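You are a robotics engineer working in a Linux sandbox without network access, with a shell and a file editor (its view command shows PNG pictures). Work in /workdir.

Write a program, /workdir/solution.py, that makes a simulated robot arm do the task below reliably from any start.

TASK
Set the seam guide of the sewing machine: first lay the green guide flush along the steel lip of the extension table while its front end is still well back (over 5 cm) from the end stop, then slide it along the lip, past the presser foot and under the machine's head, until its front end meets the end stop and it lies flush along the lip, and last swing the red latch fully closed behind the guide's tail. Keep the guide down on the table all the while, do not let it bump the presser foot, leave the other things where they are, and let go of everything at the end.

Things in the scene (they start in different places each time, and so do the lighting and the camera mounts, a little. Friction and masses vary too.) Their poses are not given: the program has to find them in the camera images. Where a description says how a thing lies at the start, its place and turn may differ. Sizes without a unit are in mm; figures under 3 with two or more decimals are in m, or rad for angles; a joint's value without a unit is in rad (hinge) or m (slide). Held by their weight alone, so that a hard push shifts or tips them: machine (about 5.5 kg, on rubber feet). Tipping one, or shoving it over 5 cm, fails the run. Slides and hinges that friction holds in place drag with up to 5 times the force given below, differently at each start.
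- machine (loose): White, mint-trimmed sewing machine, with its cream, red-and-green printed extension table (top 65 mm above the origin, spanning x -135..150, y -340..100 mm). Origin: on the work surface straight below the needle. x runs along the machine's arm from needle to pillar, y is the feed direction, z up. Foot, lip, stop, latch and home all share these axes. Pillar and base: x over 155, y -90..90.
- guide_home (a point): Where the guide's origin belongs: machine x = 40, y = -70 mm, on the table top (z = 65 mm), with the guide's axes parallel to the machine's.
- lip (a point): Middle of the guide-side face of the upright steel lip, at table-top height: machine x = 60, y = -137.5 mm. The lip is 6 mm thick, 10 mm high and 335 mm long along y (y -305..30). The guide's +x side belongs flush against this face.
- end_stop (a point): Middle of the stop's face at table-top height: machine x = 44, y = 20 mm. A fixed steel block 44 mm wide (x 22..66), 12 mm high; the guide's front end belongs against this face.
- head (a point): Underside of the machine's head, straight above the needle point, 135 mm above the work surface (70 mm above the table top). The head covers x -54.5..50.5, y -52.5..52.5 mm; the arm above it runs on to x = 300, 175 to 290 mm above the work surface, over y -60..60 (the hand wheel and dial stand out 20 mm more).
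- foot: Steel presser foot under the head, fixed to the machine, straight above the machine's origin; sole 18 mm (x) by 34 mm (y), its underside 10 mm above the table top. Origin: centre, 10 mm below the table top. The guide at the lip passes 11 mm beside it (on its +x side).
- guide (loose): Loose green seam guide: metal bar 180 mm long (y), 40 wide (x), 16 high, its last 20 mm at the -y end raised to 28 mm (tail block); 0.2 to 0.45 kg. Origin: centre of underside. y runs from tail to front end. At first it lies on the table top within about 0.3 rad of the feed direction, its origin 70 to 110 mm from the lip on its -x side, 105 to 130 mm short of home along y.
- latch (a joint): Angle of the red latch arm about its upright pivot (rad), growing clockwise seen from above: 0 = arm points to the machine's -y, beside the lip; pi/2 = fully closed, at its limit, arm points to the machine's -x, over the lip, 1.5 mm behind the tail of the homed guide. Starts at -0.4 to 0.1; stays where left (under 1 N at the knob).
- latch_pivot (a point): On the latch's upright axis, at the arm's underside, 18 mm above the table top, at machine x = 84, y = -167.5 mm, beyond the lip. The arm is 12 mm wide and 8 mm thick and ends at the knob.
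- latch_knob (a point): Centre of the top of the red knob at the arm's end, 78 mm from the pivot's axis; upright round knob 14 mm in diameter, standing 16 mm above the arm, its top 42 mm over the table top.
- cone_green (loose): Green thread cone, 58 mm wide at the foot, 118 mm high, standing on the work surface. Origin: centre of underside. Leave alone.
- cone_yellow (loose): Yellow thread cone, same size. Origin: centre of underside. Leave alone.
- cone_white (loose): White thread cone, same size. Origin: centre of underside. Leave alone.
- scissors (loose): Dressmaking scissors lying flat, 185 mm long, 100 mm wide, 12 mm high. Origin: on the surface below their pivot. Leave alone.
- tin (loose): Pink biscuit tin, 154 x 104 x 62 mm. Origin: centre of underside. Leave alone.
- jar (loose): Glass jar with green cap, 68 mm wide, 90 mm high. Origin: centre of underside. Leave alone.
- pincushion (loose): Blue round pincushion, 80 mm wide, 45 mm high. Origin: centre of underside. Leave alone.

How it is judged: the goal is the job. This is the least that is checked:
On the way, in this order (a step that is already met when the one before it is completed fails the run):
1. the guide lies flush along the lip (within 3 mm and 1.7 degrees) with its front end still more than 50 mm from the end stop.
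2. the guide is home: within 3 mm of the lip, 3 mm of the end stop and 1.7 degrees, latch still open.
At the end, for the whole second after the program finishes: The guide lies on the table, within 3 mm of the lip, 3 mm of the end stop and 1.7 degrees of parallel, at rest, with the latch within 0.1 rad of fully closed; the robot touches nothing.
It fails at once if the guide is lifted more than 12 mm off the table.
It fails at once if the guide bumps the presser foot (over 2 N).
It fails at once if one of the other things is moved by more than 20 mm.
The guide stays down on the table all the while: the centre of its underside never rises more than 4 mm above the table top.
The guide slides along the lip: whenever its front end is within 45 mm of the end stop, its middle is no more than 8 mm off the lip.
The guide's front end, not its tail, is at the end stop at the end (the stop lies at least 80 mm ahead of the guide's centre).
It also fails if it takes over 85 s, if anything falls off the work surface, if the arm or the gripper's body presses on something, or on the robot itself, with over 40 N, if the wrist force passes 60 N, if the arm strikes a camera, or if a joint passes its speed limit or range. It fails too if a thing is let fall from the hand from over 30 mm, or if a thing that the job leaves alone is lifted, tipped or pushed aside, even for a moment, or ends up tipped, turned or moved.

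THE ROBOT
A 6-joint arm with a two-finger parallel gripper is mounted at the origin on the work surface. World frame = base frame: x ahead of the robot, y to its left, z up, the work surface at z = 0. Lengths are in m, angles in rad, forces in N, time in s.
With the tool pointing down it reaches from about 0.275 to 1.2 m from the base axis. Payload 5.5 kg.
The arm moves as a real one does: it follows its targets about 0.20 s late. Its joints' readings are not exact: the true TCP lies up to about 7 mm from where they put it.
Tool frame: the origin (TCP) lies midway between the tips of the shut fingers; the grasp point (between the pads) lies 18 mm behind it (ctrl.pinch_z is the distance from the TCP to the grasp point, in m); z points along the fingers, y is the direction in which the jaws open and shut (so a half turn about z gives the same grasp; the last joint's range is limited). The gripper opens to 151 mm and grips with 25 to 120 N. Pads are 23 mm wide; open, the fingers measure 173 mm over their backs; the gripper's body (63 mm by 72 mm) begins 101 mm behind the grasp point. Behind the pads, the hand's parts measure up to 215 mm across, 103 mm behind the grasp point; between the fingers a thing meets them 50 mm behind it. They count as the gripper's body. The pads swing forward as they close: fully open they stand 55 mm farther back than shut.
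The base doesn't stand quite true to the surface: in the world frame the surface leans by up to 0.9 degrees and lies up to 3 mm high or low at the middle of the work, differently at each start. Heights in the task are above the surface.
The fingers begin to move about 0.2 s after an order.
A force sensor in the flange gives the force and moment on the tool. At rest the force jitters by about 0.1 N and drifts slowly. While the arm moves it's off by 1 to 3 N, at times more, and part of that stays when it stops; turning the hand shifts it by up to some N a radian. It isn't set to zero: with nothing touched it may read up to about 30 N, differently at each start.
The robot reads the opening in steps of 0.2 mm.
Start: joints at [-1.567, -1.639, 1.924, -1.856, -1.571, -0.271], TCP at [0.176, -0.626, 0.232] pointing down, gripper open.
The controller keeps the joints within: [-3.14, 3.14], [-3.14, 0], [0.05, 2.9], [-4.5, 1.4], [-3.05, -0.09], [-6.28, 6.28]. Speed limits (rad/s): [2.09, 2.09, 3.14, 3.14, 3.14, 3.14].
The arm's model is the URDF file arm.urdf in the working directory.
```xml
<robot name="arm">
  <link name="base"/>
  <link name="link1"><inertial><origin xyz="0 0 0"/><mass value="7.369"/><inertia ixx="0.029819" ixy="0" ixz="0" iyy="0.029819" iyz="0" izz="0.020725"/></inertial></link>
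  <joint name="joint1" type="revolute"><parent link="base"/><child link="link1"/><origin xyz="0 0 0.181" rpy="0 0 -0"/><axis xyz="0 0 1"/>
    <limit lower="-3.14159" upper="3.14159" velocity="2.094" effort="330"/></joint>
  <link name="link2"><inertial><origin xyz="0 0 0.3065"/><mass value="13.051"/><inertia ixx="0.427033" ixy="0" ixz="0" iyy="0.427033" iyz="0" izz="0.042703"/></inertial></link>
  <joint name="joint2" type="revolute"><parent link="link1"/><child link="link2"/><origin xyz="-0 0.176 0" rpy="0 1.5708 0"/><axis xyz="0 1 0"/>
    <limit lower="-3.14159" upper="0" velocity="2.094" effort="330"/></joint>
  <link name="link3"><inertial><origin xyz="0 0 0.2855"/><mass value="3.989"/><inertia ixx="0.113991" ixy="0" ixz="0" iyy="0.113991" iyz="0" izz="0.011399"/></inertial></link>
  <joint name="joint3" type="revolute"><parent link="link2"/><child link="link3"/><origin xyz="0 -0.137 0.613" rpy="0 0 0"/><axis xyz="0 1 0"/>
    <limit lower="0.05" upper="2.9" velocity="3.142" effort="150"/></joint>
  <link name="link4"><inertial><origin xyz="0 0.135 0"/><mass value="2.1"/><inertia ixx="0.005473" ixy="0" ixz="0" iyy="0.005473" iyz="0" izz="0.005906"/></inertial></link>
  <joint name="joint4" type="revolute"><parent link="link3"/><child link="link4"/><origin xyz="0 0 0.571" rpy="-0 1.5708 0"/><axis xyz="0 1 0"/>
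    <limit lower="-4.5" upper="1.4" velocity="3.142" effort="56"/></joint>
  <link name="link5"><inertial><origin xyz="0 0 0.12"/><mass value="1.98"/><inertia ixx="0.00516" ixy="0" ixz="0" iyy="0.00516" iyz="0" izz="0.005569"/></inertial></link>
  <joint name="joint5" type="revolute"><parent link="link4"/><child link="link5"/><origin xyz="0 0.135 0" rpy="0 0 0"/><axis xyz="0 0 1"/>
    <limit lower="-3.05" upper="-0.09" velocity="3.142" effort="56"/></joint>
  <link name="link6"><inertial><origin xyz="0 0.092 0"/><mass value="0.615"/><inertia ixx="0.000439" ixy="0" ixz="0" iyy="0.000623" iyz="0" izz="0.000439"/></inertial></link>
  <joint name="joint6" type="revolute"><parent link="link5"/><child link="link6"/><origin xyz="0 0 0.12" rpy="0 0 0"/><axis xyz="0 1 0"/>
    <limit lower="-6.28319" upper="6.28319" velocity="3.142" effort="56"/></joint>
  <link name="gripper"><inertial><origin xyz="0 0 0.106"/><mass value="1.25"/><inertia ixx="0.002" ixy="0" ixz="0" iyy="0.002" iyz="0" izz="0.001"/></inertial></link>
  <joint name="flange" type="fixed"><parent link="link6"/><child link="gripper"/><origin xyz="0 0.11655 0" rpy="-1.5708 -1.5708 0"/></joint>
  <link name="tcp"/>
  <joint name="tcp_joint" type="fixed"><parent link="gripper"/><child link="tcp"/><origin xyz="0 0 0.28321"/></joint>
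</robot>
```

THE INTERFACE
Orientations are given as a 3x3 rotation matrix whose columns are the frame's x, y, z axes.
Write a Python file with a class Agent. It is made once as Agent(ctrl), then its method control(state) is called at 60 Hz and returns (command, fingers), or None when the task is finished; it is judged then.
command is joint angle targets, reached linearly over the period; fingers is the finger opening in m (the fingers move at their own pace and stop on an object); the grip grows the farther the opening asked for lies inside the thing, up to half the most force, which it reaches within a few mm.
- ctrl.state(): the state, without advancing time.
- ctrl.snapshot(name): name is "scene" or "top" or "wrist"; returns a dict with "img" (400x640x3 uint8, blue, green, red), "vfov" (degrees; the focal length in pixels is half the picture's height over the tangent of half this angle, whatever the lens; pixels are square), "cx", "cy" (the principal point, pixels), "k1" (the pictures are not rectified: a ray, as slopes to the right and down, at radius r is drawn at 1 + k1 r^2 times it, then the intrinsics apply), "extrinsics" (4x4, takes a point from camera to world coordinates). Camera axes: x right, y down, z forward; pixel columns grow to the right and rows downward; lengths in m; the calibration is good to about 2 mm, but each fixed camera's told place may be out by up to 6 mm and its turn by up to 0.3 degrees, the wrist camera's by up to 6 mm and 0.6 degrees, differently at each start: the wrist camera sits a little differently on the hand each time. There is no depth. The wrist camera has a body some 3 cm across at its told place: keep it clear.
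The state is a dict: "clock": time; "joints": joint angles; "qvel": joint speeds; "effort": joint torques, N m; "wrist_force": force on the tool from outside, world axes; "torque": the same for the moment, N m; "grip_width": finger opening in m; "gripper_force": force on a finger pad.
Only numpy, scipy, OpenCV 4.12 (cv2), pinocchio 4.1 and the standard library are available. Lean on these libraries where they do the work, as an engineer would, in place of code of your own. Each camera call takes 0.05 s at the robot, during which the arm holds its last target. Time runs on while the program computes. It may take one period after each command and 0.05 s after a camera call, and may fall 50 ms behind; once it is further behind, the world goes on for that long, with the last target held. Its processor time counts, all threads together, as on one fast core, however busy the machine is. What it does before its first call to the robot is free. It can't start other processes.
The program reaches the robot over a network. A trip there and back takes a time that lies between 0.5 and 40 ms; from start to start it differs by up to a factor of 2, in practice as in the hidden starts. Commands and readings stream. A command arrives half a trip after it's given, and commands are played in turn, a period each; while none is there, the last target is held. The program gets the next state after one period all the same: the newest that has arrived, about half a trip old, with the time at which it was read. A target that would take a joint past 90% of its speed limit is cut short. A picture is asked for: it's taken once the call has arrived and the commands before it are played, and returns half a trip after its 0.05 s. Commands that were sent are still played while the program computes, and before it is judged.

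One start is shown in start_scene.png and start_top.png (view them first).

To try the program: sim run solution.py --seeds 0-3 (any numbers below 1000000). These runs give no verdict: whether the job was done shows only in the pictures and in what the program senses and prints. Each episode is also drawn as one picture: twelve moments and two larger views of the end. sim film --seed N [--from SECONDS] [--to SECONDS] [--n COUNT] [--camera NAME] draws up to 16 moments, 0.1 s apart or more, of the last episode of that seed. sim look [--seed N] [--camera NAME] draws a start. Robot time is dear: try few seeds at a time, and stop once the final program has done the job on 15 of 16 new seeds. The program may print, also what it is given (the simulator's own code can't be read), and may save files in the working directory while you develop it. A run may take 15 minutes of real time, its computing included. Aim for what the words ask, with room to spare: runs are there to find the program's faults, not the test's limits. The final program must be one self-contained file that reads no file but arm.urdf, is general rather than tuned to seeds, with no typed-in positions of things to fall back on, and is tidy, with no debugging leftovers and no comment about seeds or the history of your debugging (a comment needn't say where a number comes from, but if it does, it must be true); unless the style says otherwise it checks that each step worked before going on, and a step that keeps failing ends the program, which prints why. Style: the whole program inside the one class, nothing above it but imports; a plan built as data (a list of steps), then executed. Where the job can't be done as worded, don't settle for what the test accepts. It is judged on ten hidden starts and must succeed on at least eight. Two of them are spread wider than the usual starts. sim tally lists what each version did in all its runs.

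```bash
cd /workdir; ls -la; sim --help; nproc; python3 -V
```

View /workdir/start_scene.png

View /workdir/start_top.png

```text
total 704
drwxr-xr-x  3 agent agent   4096 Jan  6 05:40 .
drwxr-xr-x 23 root  root    4096 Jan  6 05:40 ..
-rw-r--r--  1 agent agent   2863 Jan  1  1970 arm.urdf
drwxr-xr-x  2 agent agent   4096 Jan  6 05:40 pics
-rw-r--r--  1 agent agent 360756 Jan  1  1970 start_scene.png
-rw-r--r--  1 agent agent 339172 Jan  1  1970 start_top.png
usage: sim [-h] {run,look,film,tally} ...

positional arguments:
  {run,look,film,tally}

options:
  -h, --help            show this help message and exit
4
Python 3.13.15
```

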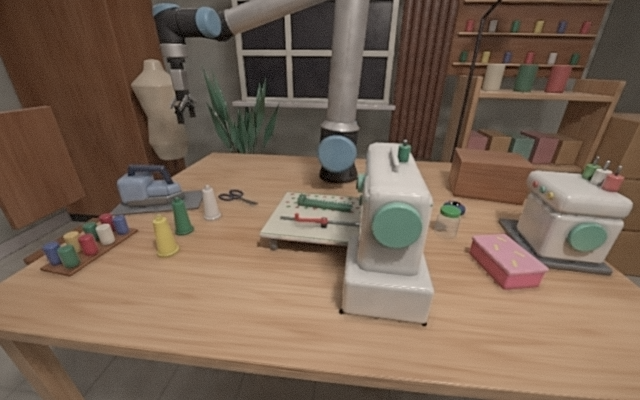

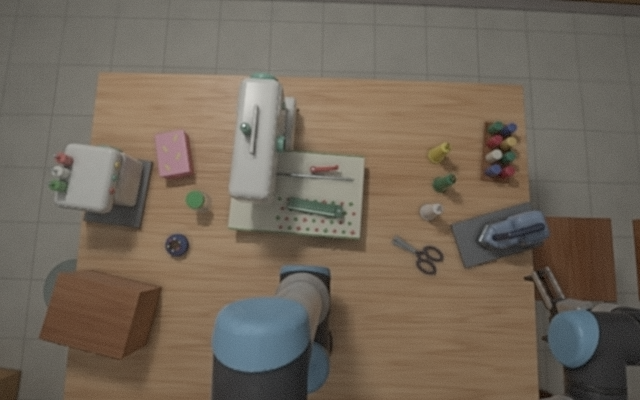

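```bash
cd /workdir; cat arm.urdf | head -5; ls pics; for c in run look film tally; do sim $c --help; done; python3 -c "import cv2,pinocchio,scipy;print(cv2.__version__,scipy.__version__)"; pip list 2>/dev/null
```

```bash
cd /workdir; for s in 0 1 2 3; do sim look --seed $s --camera top; done; sim look --seed 0 --camera wrist; ls pics
```

```text
<robot name="arm">
  <link name="base"/>
  <link name="link1"><inertial><origin xyz="0 0 0"/><mass value="7.369"/><inertia ixx="0.029819" ixy="0" ixz="0" iyy="0.029819" iyz="0" izz="0.020725"/></inertial></link>
  <joint name="joint1" type="revolute"><parent link="base"/><child link="link1"/><origin xyz="0 0 0.181" rpy="0 0 -0"/><axis xyz="0 0 1"/>
    <limit lower="-3.14159" upper="3.14159" velocity="2.094" effort="330"/></joint>
usage: sim run [-h] [--seeds SEEDS] [--film] program

positional arguments:
  program

options:
  -h, --help     show this help message and exit
  --seeds SEEDS
  --film
usage: sim look [-h] [--seed SEED] [--camera CAMERA]

options:
  -h, --help       show this help message and exit
  --seed SEED
  --camera CAMERA
usage: sim film [-h] [--seed SEED] [--from START] [--to STOP] [--n N]
                [--camera CAMERA]

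options:
  -h, --help       show this help message and exit
  --seed SEED
  --from START
  --to STOP
  --n N
  --camera CAMERA
usage: sim tally [-h] [program]

positional arguments:
  program

options:
  -h, --help  show this help message and exit
4.12.0 1.16.1
```

```text
picture: /workdir/pics/look_1.png
picture: /workdir/pics/look_2.png
picture: /workdir/pics/look_3.png
picture: /workdir/pics/look_4.png
picture: /workdir/pics/look_5.png
look_1.png
look_2.png
look_3.png
look_4.png
look_5.png
```

```bash
cd /workdir; python3 -c "
import cv2,numpy as np
a=[cv2.imread(f'pics/look_{i}.png') for i in range(1,5)]
print(a[0].shape)
cv2.imwrite('m.png',np.vstack([np.hstack(a[:2]),np.hstack(a[2:])]))"
```

View /workdir/m.png

View /workdir/pics/look_5.png

```text
(400, 640, 3)
```

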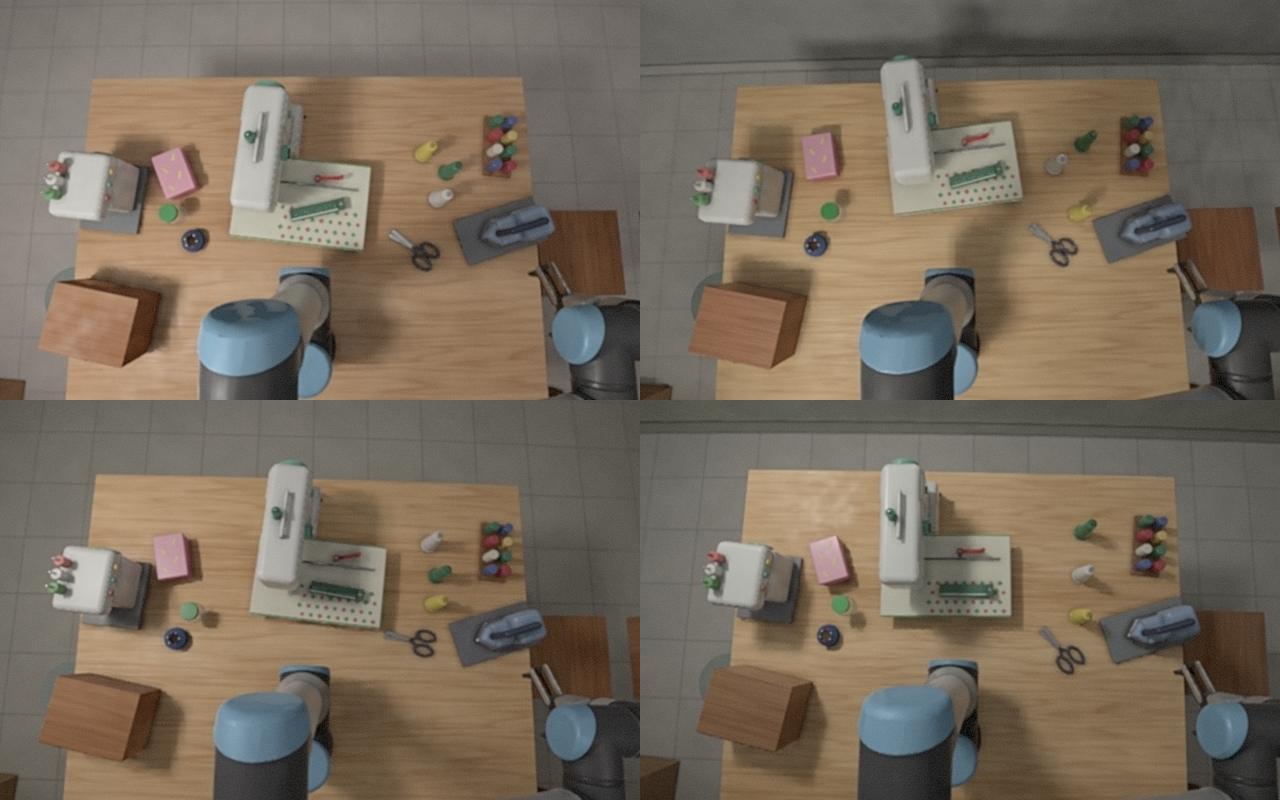

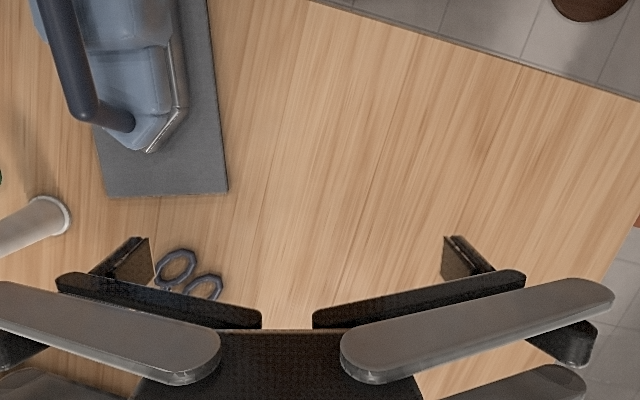

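```bash
cd /workdir; mkdir -p dev; cat > dev/probe0.py <<'E'
import numpy as np, pinocchio as pin, pickle
class Agent:
    def __init__(s,ctrl):
        s.c=ctrl; s.m=pin.buildModelFromUrdf('arm.urdf'); s.d=s.m.createData(); s.f=s.m.getFrameId('tcp'); s.g=s.run(); s.w=0.151
    def fk(s,q):
        pin.framesForwardKinematics(s.m,s.d,np.array(q)); return s.d.oMf[s.f].homogeneous.copy()
    def control(s,st):
        s.st=st
        return next(s.g,None)
    def run(s):
        np.set_printoptions(precision=4,suppress=True)
        q=np.array(s.st['joints']); T=s.fk(q); print(T, s.st, s.c.pinch_z)
        out={}
        for n in ['scene','top','wrist']:
            a=s.c.snapshot(n); out[n]=a; print(n,{k:v for k,v in a.items() if k!='img'})
        print(np.linalg.inv(T)@a['extrinsics'])
        pickle.dump(out,open('dev/p0.pkl','wb'))
        yield q,0.151
E
sim run dev/probe0.py --seeds 0
```

```text
seed 0: ran (1.59 s)
  peaks (forces smoothed over 0.04 s; joint_speed as a share of its limit): {'wrist_N': 0.04, 'joint_speed': 0.0}
  printed:
    [[ 0.2714 -0.9625 -0.      0.1764]
     [-0.9625 -0.2714  0.     -0.6256]
     [-0.      0.     -1.      0.232 ]
     [ 0.      0.      0.      1.    ]] {'clock': 0.0, 'joints': array([-1.567 , -1.6387,  1.9242, -1.8563, -1.5708, -0.271 ]), 'qvel': array([-0.0001,  0.    , -0.0006, -0.0008, -0.0004,  0.    ]), 'effort': array([ -0.255 , -40.2292, -47.1988,  -4.5391,  -0.0035,   0.0023]), 'wrist_force': array([  5.381 ,   9.7176, -16.2371]), 'torque': array([ 0.3311, -0.0283,  0.0936]), 'gripper_force': 0.0, 'grip_width': 0.15089} 0.018
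    scene {'vfov': 73.21494529956188, 'cx': 322.1924542199501, 'cy': 194.84029717589826, 'k1': -0.018106009873057344, 'extrinsics': array([[-0.1071,  0.4391, -0.892 ,  1.2462],
           [ 0.9941,  0.0613, -0.0891,  0.0519],
           [ 0.0155, -0.8963, -0.4431,  0.4915],
           [ 0.    ,  0.    ,  0.    ,  1.    ]])}
    top {'vfov': 58.58197098902378, 'cx': 319.0522095077023, 'cy': 202.43334844355596, 'k1': -0.02524345770592045, 'extrinsics': array([[-0.0073, -0.9909,  0.1344,  0.3167],
           [-1.    ,  0.0081,  0.0054, -0.0477],
           [-0.0064, -0.1343, -0.9909,  1.237 ],
           [ 0.    ,  0.    ,  0.    ,  1.    ]])}
    wrist {'vfov': 59.055222233236684, 'cx': 316.5236912415539, 'cy': 197.22648898943248, 'k1': -0.022420459184602254, 'extrinsics': array([[-0.9626, -0.2575, -0.0839,  0.1864],
           [-0.2709,  0.9154,  0.2978, -0.7075],
           [ 0.0001,  0.3094, -0.9509,  0.4553],
           [ 0.    ,  0.    ,  0.    ,  1.    ]])}
    [[-0.0005 -0.9509 -0.3094  0.0815]
     [ 1.     -0.0005 -0.0001  0.0126]
     [-0.0001 -0.3094  0.9509 -0.2233]
     [ 0.      0.      0.      1.    ]]
seed 0 drawn, picture: /workdir/pics/film_1_0.png
1 run
```

```bash
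cd /workdir; cat > dev/probe1.py <<'E'
import numpy as np, pinocchio as pin, pickle
from scipy.spatial.transform import Rotation as Ro
class Agent:
    def __init__(s,ctrl):
        s.c=ctrl; s.m=pin.buildModelFromUrdf('arm.urdf'); s.d=s.m.createData(); s.f=s.m.getFrameId('tcp'); s.g=s.run(); s.w=0.151
    def fk(s,q):
        pin.framesForwardKinematics(s.m,s.d,np.array(q)); return s.d.oMf[s.f].homogeneous.copy()
    def ik(s,T,q):
        q=q.copy()
        for i in range(50):
            C=s.fk(q); e=np.r_[T[:3,3]-C[:3,3],pin.log3(T[:3,:3]@C[:3,:3].T)]
            if np.abs(e).max()<1e-7: break
            J=pin.computeFrameJacobian(s.m,s.d,q,s.f,pin.LOCAL_WORLD_ALIGNED)
            dq=np.linalg.solve(J,e); q+=dq*min(1,0.3/np.abs(dq).max())
        return q
    def control(s,st):
        s.st=st
        s.log.append(np.r_[st['clock'],st['joints'],st['wrist_force'],st['torque'],st['grip_width'],getattr(s,'q',st['joints'])])
        return next(s.g,None)
    log=[]
    def pose(s,p,yaw):
        T=np.eye(4); T[:3,3]=p; T[:3,:3]=Ro.from_euler('z',yaw).as_matrix()@np.array([[0,-1,0],[-1,0,0],[0,0,-1.]]); return T
    def go(s,T,t):
        q0=s.q; q1=s.ik(T,q0); n=int(t*60)
        for i in range(1,n+1):
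            u=i/n; u=u**3*(10-15*u+6*u*u); s.q=q0+(q1-q0)*u; yield s.q,s.w
        for i in range(40): yield s.q,s.w
    def snap(s,n):
        a=s.c.snapshot(n); a['q']=s.st['joints']; a['T']=s.fk(a['q']); a['w']=s.st['grip_width']; a['n']=n; s.out.append(a)
        if n=='wrist': print(s.q,a['w'],'\n',np.linalg.inv(a['T'])@a['extrinsics'])
    def run(s):
        np.set_printoptions(precision=4,suppress=True)
        s.q=np.array(s.st['joints']); s.out=[]
        s.snap('top')
        yield from s.go(s.pose([0.48,-0.10,0.25],0),2.5); s.snap('wrist')
        s.w=0.0
        yield from s.go(s.pose([0.49,-0.09,0.15],0),1.5); s.snap('wrist'); s.snap('scene')
        s.w=0.05
        yield from s.go(s.pose([0.49,-0.12,0.13],0),1.); s.snap('wrist'); s.snap('scene')
        s.w=0.151
        yield from s.go(s.pose([0.49,-0.10,0.20],np.pi/2),2.); s.snap('wrist'); s.snap('scene')
        s.w=0.04
        yield from s.go(s.pose([0.49,-0.10,0.20],-np.pi/2),3.); s.snap('wrist'); s.snap('scene')
        pickle.dump((s.out,np.array(s.log)),open('dev/p1.pkl','wb'))
E
sim run dev/probe1.py --seeds 0; python3 -c "
import pickle,cv2,numpy as np
o,l=pickle.load(open('dev/p1.pkl','rb'))
w=[a['img'] for a in o if a['n']=='wrist']
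for i,a in enumerate(w): cv2.imwrite(f'dev/w{i}.png',cv2.resize(a,None,fx=2,fy=2,interpolation=cv2.INTER_CUBIC))
s=[cv2.resize(a['img'][0:260,170:450],None,fx=2.5,fy=2.5,interpolation=cv2.INTER_CUBIC) for a in o if a['n']=='scene']
cv2.imwrite('m.png',np.vstack([np.hstack(s[:2]),np.hstack(s[2:])]))
"
```

```text
seed 0: ran (15.48 s)
  peaks (forces smoothed over 0.04 s; joint_speed as a share of its limit): {'wrist_N': 1.15, 'joint_speed': 0.61}
  printed:
    [-0.5682 -1.9438  2.1236 -1.7505 -1.5708  1.0026] 0.15089 
     [[-0.0005 -0.9509 -0.3094  0.0815]
     [ 1.     -0.0005 -0.0001  0.0126]
     [-0.0001 -0.3094  0.9509 -0.2233]
     [ 0.      0.      0.      1.    ]]
    [-0.5384 -1.8713  2.2607 -1.9602 -1.5708  1.0324] -0.0 
     [[-0.0005 -0.9509 -0.3094  0.0815]
     [ 1.     -0.0005 -0.0001  0.0126]
     [-0.0001 -0.3094  0.9509 -0.2233]
     [ 0.      0.      0.      1.    ]]
    [-0.5923 -1.8411  2.2787 -2.0084 -1.5708  0.9785] 0.050042 
     [[-0.0005 -0.9509 -0.3094  0.0815]
     [ 1.     -0.0005 -0.0001  0.0126]
     [-0.0001 -0.3094  0.9509 -0.2233]
     [ 0.      0.      0.      1.    ]]
    [-0.5567 -1.9014  2.1873 -1.8567 -1.5708 -0.5567] 0.15089 
     [[-0.0005 -0.9509 -0.3094  0.0815]
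     [ 1.     -0.0005 -0.0001  0.0126]
     [-0.0001 -0.3094  0.9509 -0.2233]
     [ 0.      0.      0.      1.    ]]
    [-0.5567 -1.9014  2.1873 -1.8567 -1.5708  2.5849] 0.039919 
     [[-0.0005 -0.9509 -0.3094  0.0815]
     [ 1.     -0.0005 -0.0001  0.0126]
     [-0.0001 -0.3094  0.9509 -0.2233]
     [ 0.      0.      0.      1.    ]]
seed 0 drawn, picture: /workdir/pics/film_2_0.png
1 run
```

View /workdir/dev/w0.png

View /workdir/dev/w1.png

View /workdir/dev/w2.png

View /workdir/dev/w3.png

View /workdir/dev/w4.png

View /workdir/m.png

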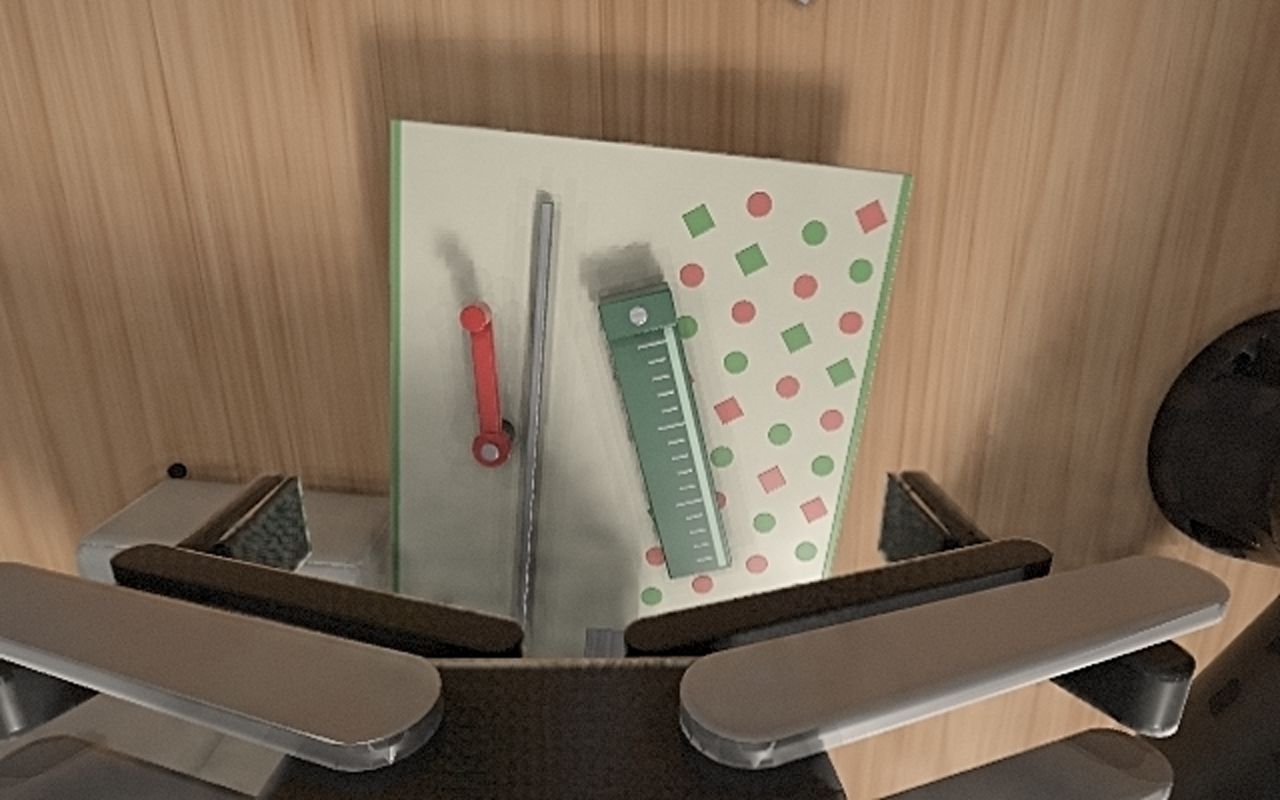

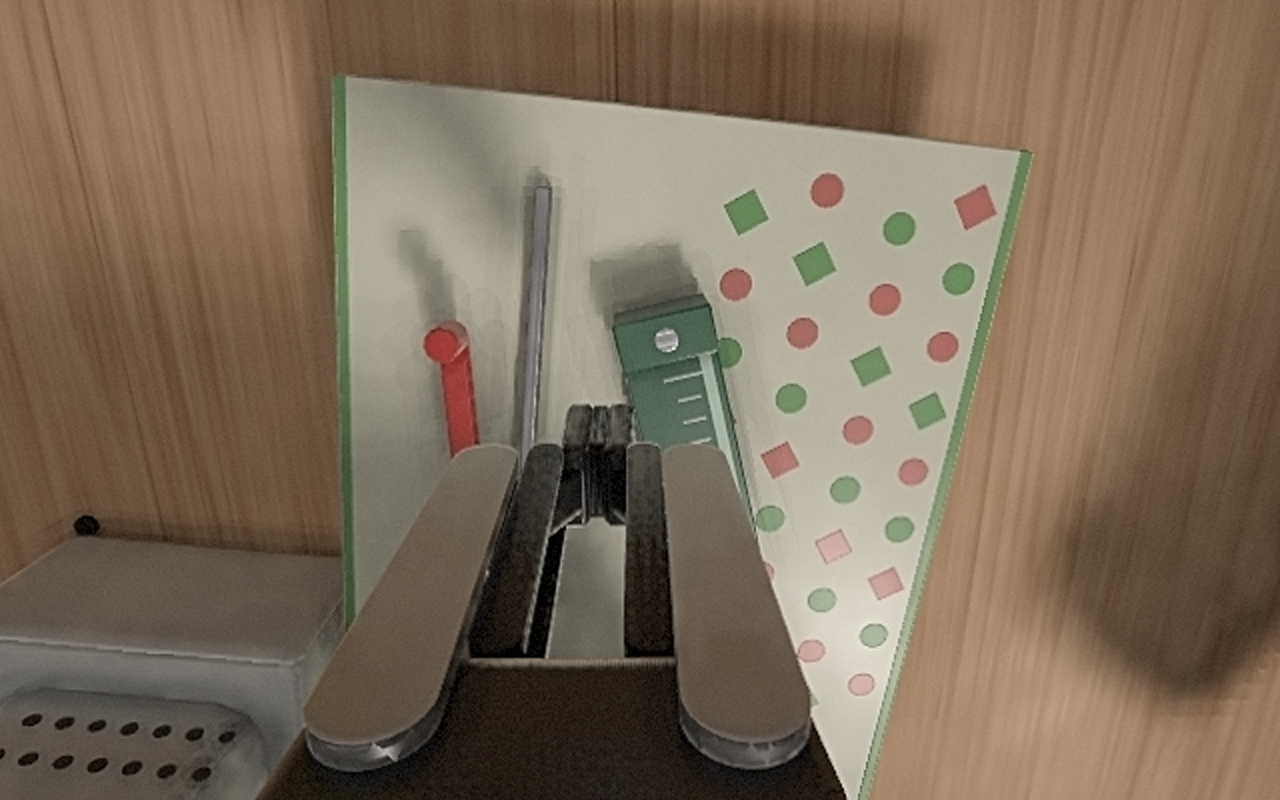

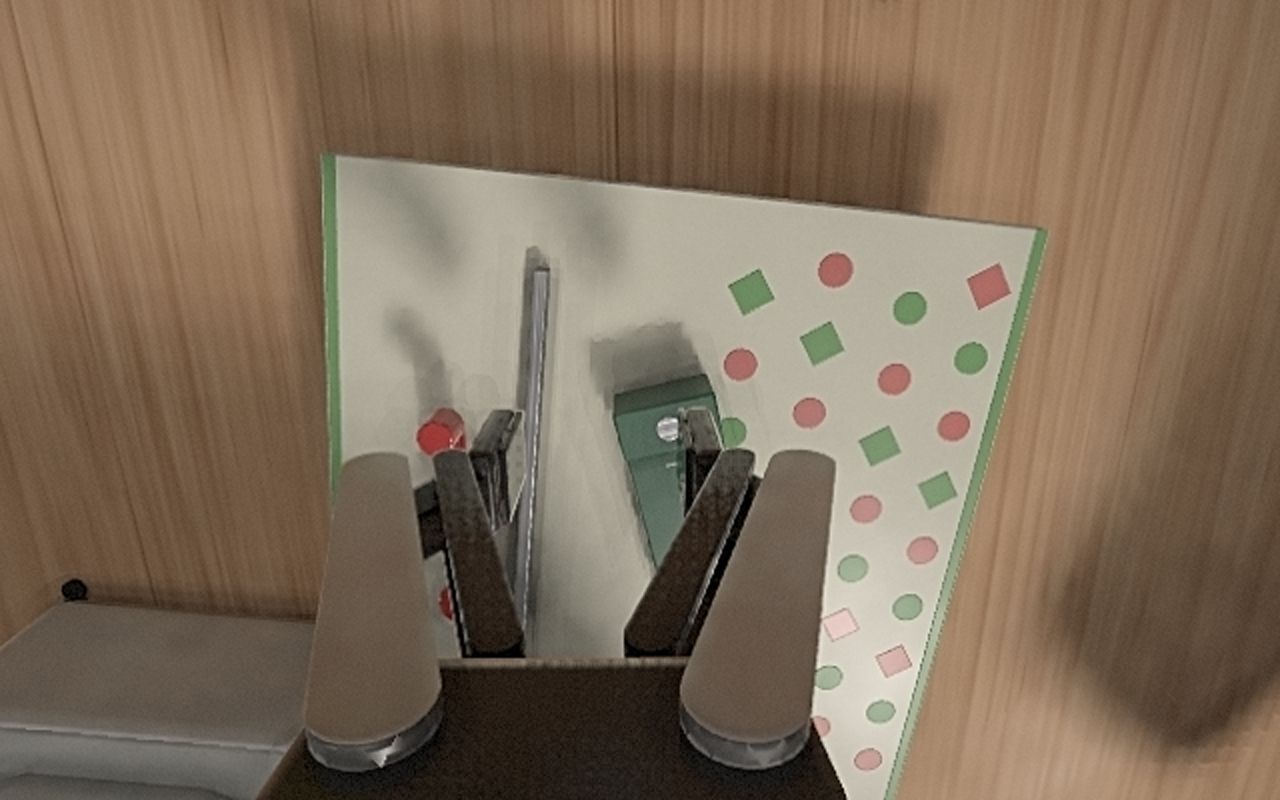

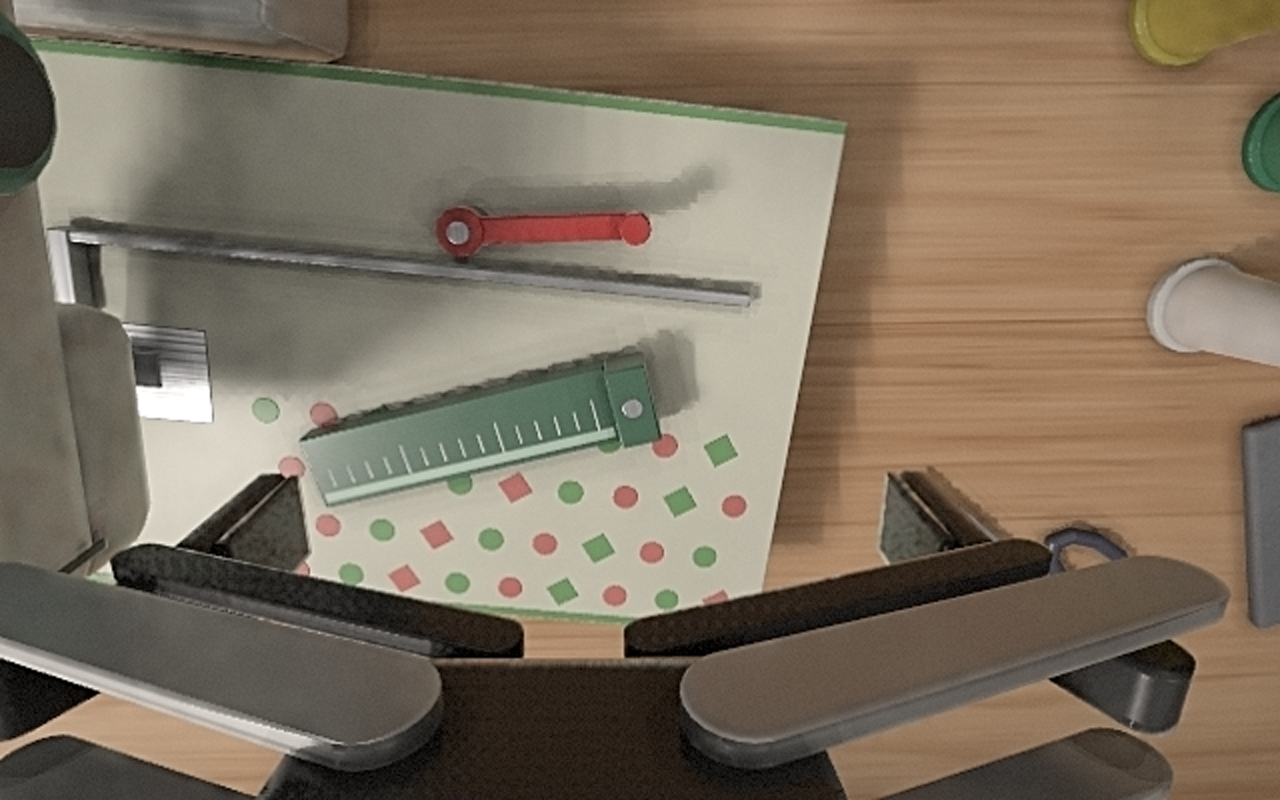

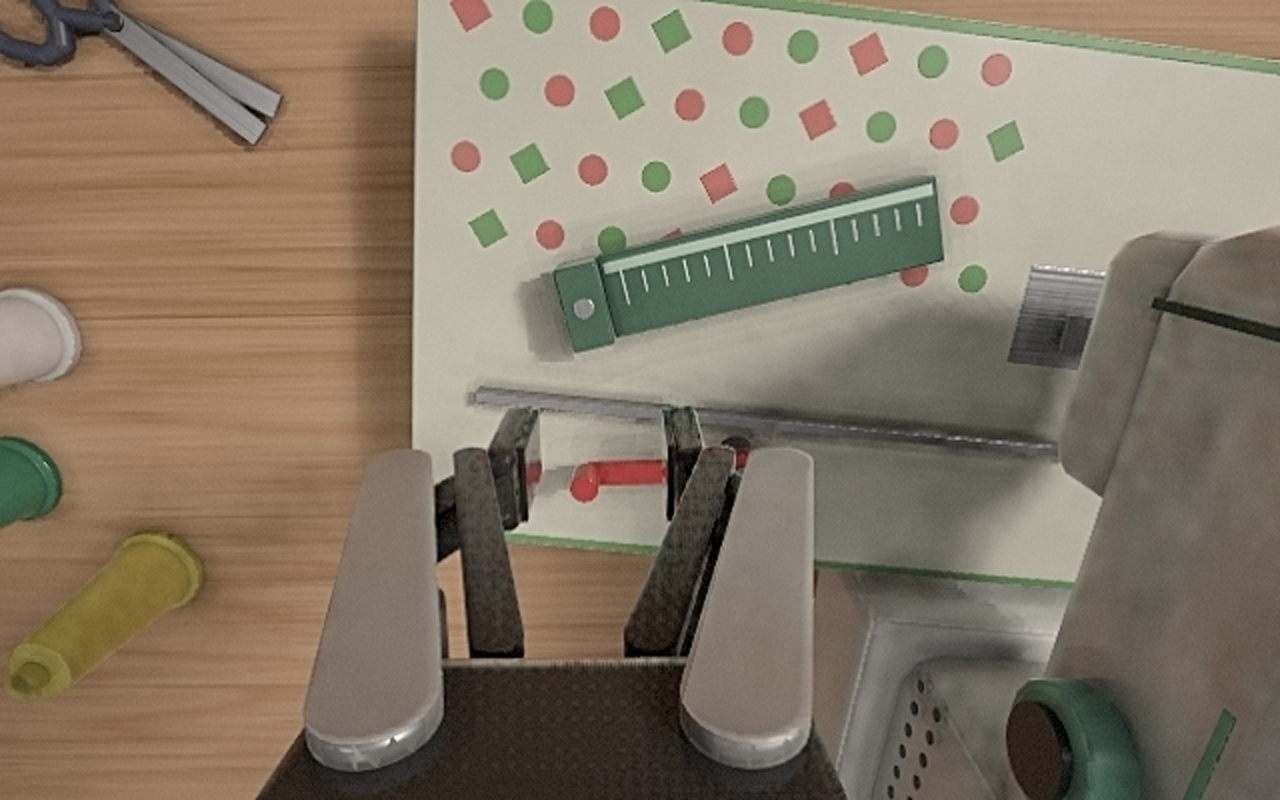

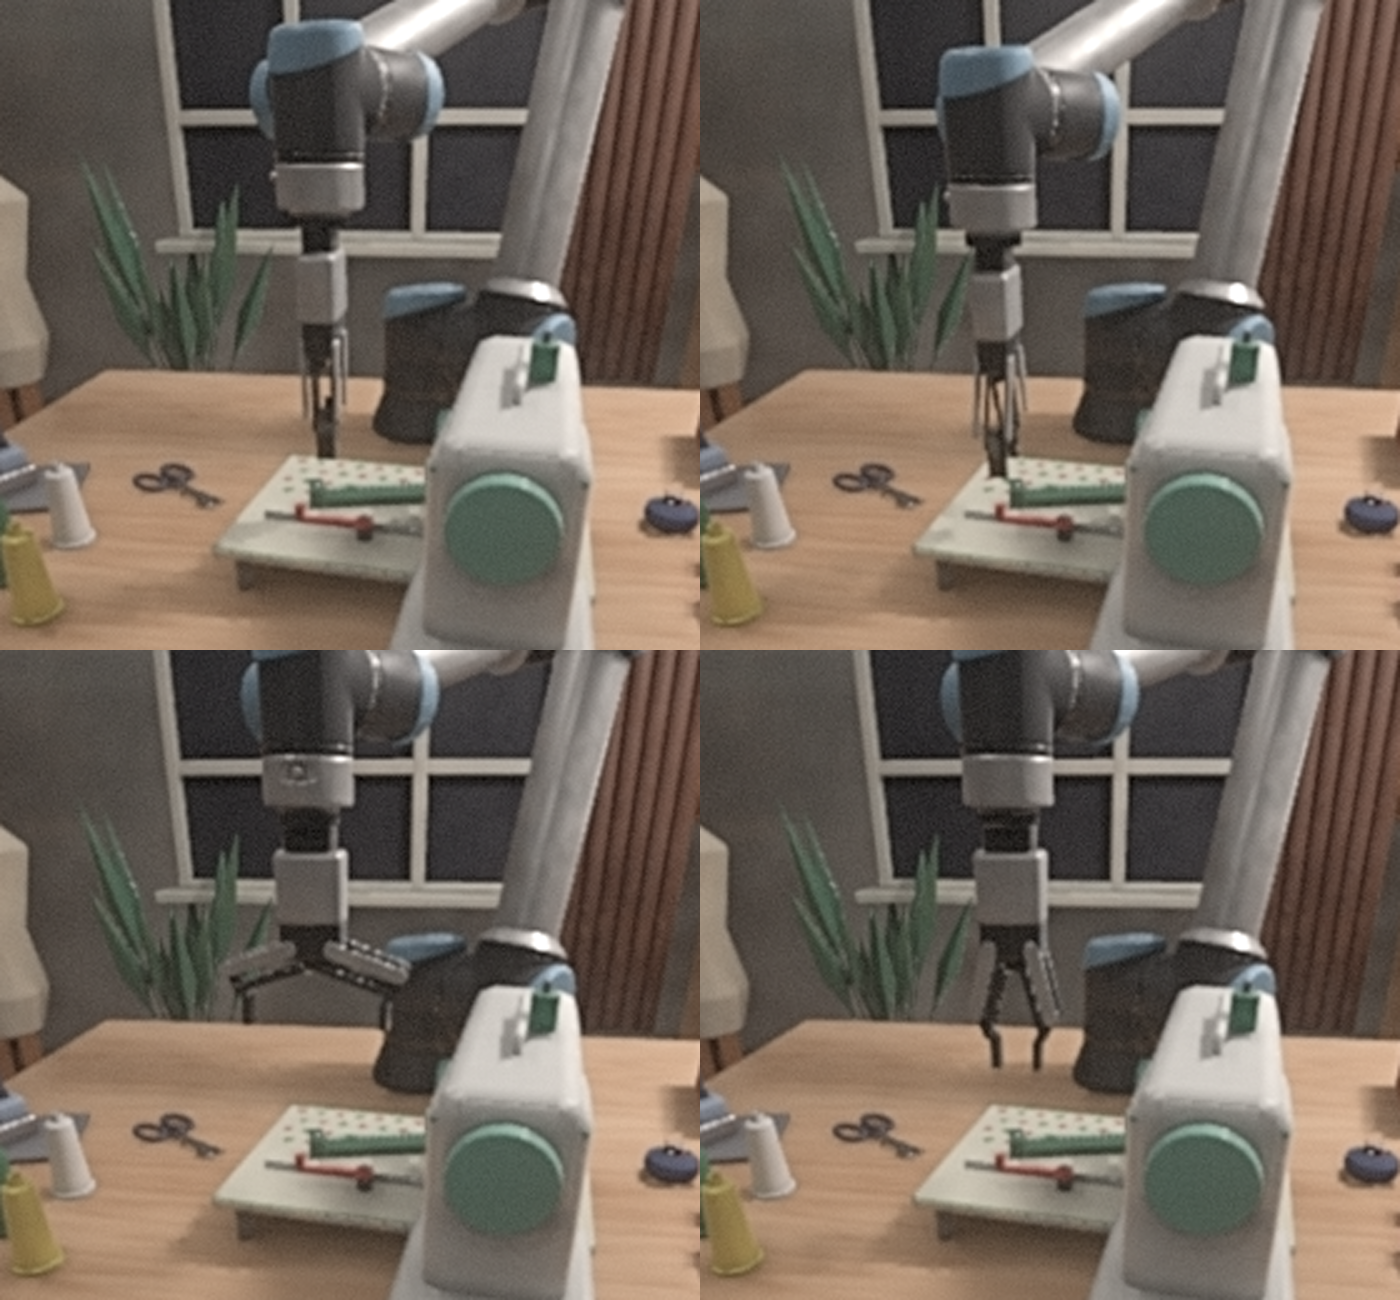

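```bash
cd /workdir; for s in 10 11 12 13 14 15 16 17 18 19 20 21; do sim look --seed $s --camera top >/dev/null; done; ls pics; cat > dev/a.py <<'E'
import pickle,cv2,numpy as np
np.set_printoptions(precision=4,suppress=True,linewidth=200)
o,l=pickle.load(open('dev/p1.pkl','rb'))
for r in l[140:215:5]: print(r[0].round(2),(r[1:7]-r[14:20])*1000,r[7:10],r[13])
def feat(im):
    b,g,r=cv2.split(im.astype(np.float32)); return (g-r)/(g+r+1),(g-b)/(g+b+1)
rows=[]
for im in [o[0]['img'],cv2.imread('pics/look_2.png'),o[1]['img'],o[6]['img']]:
    a,b=feat(im); rows.append(np.hstack([im]+[cv2.applyColorMap(np.clip(128+x*500,0,255).astype(np.uint8),cv2.COLORMAP_JET) for x in (a,b)]))
cv2.imwrite('m.png',np.vstack(rows))
a=[cv2.imread(f'pics/look_{i}.png')[30:330,120:520] for i in range(6,18)]
cv2.imwrite('m2.png',np.vstack([np.hstack(a[i:i+4]) for i in (0,4,8)]))
E
python3 dev/a.py
```

View /workdir/m.png

View /workdir/m2.png

```text
film_1_0.png
film_2_0.png
look_1.png
look_10.png
look_11.png
look_12.png
look_13.png
look_14.png
look_15.png
look_16.png
look_17.png
look_2.png
look_3.png
look_4.png
look_5.png
look_6.png
look_7.png
look_8.png
look_9.png
2.4 [-33.0964  10.011   -6.5956  -3.5004   0.0523 -42.5976] [  6.2959  10.4397 -17.4229] 0.15089
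2.48 [-20.3916   6.1332  -4.0599  -2.1543   0.046  -26.3778] [  6.2619   9.5951 -17.3365] 0.15089
2.57 [-10.857    3.2294  -2.1539  -1.2135   0.0413 -14.1777] [  6.9388   9.7953 -16.2787] 0.15089
2.65 [-5.1384  1.5036 -1.0176 -0.5486  0.031  -6.8383] [  7.0827   9.6275 -16.837 ] 0.15089
2.73 [-2.283   0.6525 -0.455  -0.2473  0.018  -3.1236] [  6.4455   9.4622 -17.4205] 0.15089
2.82 [-0.9877  0.2756 -0.1981 -0.1108  0.0074 -1.3889] [  6.4769   9.1545 -16.8894] 0.15089
2.9 [-0.4204  0.1148 -0.0871 -0.0469  0.0086 -0.6098] [  6.6032   8.9929 -16.7554] 0.15089
2.98 [-0.177   0.0481 -0.0389 -0.0191 -0.0012 -0.2636] [  6.5977   9.2364 -16.6804] 0.15089
3.07 [-0.0739  0.0208 -0.0164 -0.0086  0.0016 -0.1112] [  6.7255   9.2282 -16.8218] 0.15089
3.15 [-0.0321  0.0088 -0.0088 -0.0034  0.0016 -0.0479] [  6.8717   9.1416 -17.167 ] 0.15089
3.23 [-0.0132  0.0044 -0.0058 -0.0009  0.0033 -0.0194] [  6.7574   9.048  -17.1845] 0.15089
3.4 [-0.0496 -0.1105 -0.2169  0.3304 -0.004  -0.0489] [  6.8035   9.1786 -16.8315] 0.15089
3.48 [-0.3408 -0.8286 -1.5736  2.3907  0.0011 -0.3404] [  6.7139   9.2151 -16.7057] 0.15089
3.57 [-0.9995 -2.4473 -4.639   7.0124  0.     -0.9981] [  6.6875   9.0379 -16.3956] 0.14955300000000002
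3.65 [-1.9894 -4.8933 -9.2599 14.0072 -0.003  -1.9926] [  6.3512   9.2294 -16.9486] 0.140767
```

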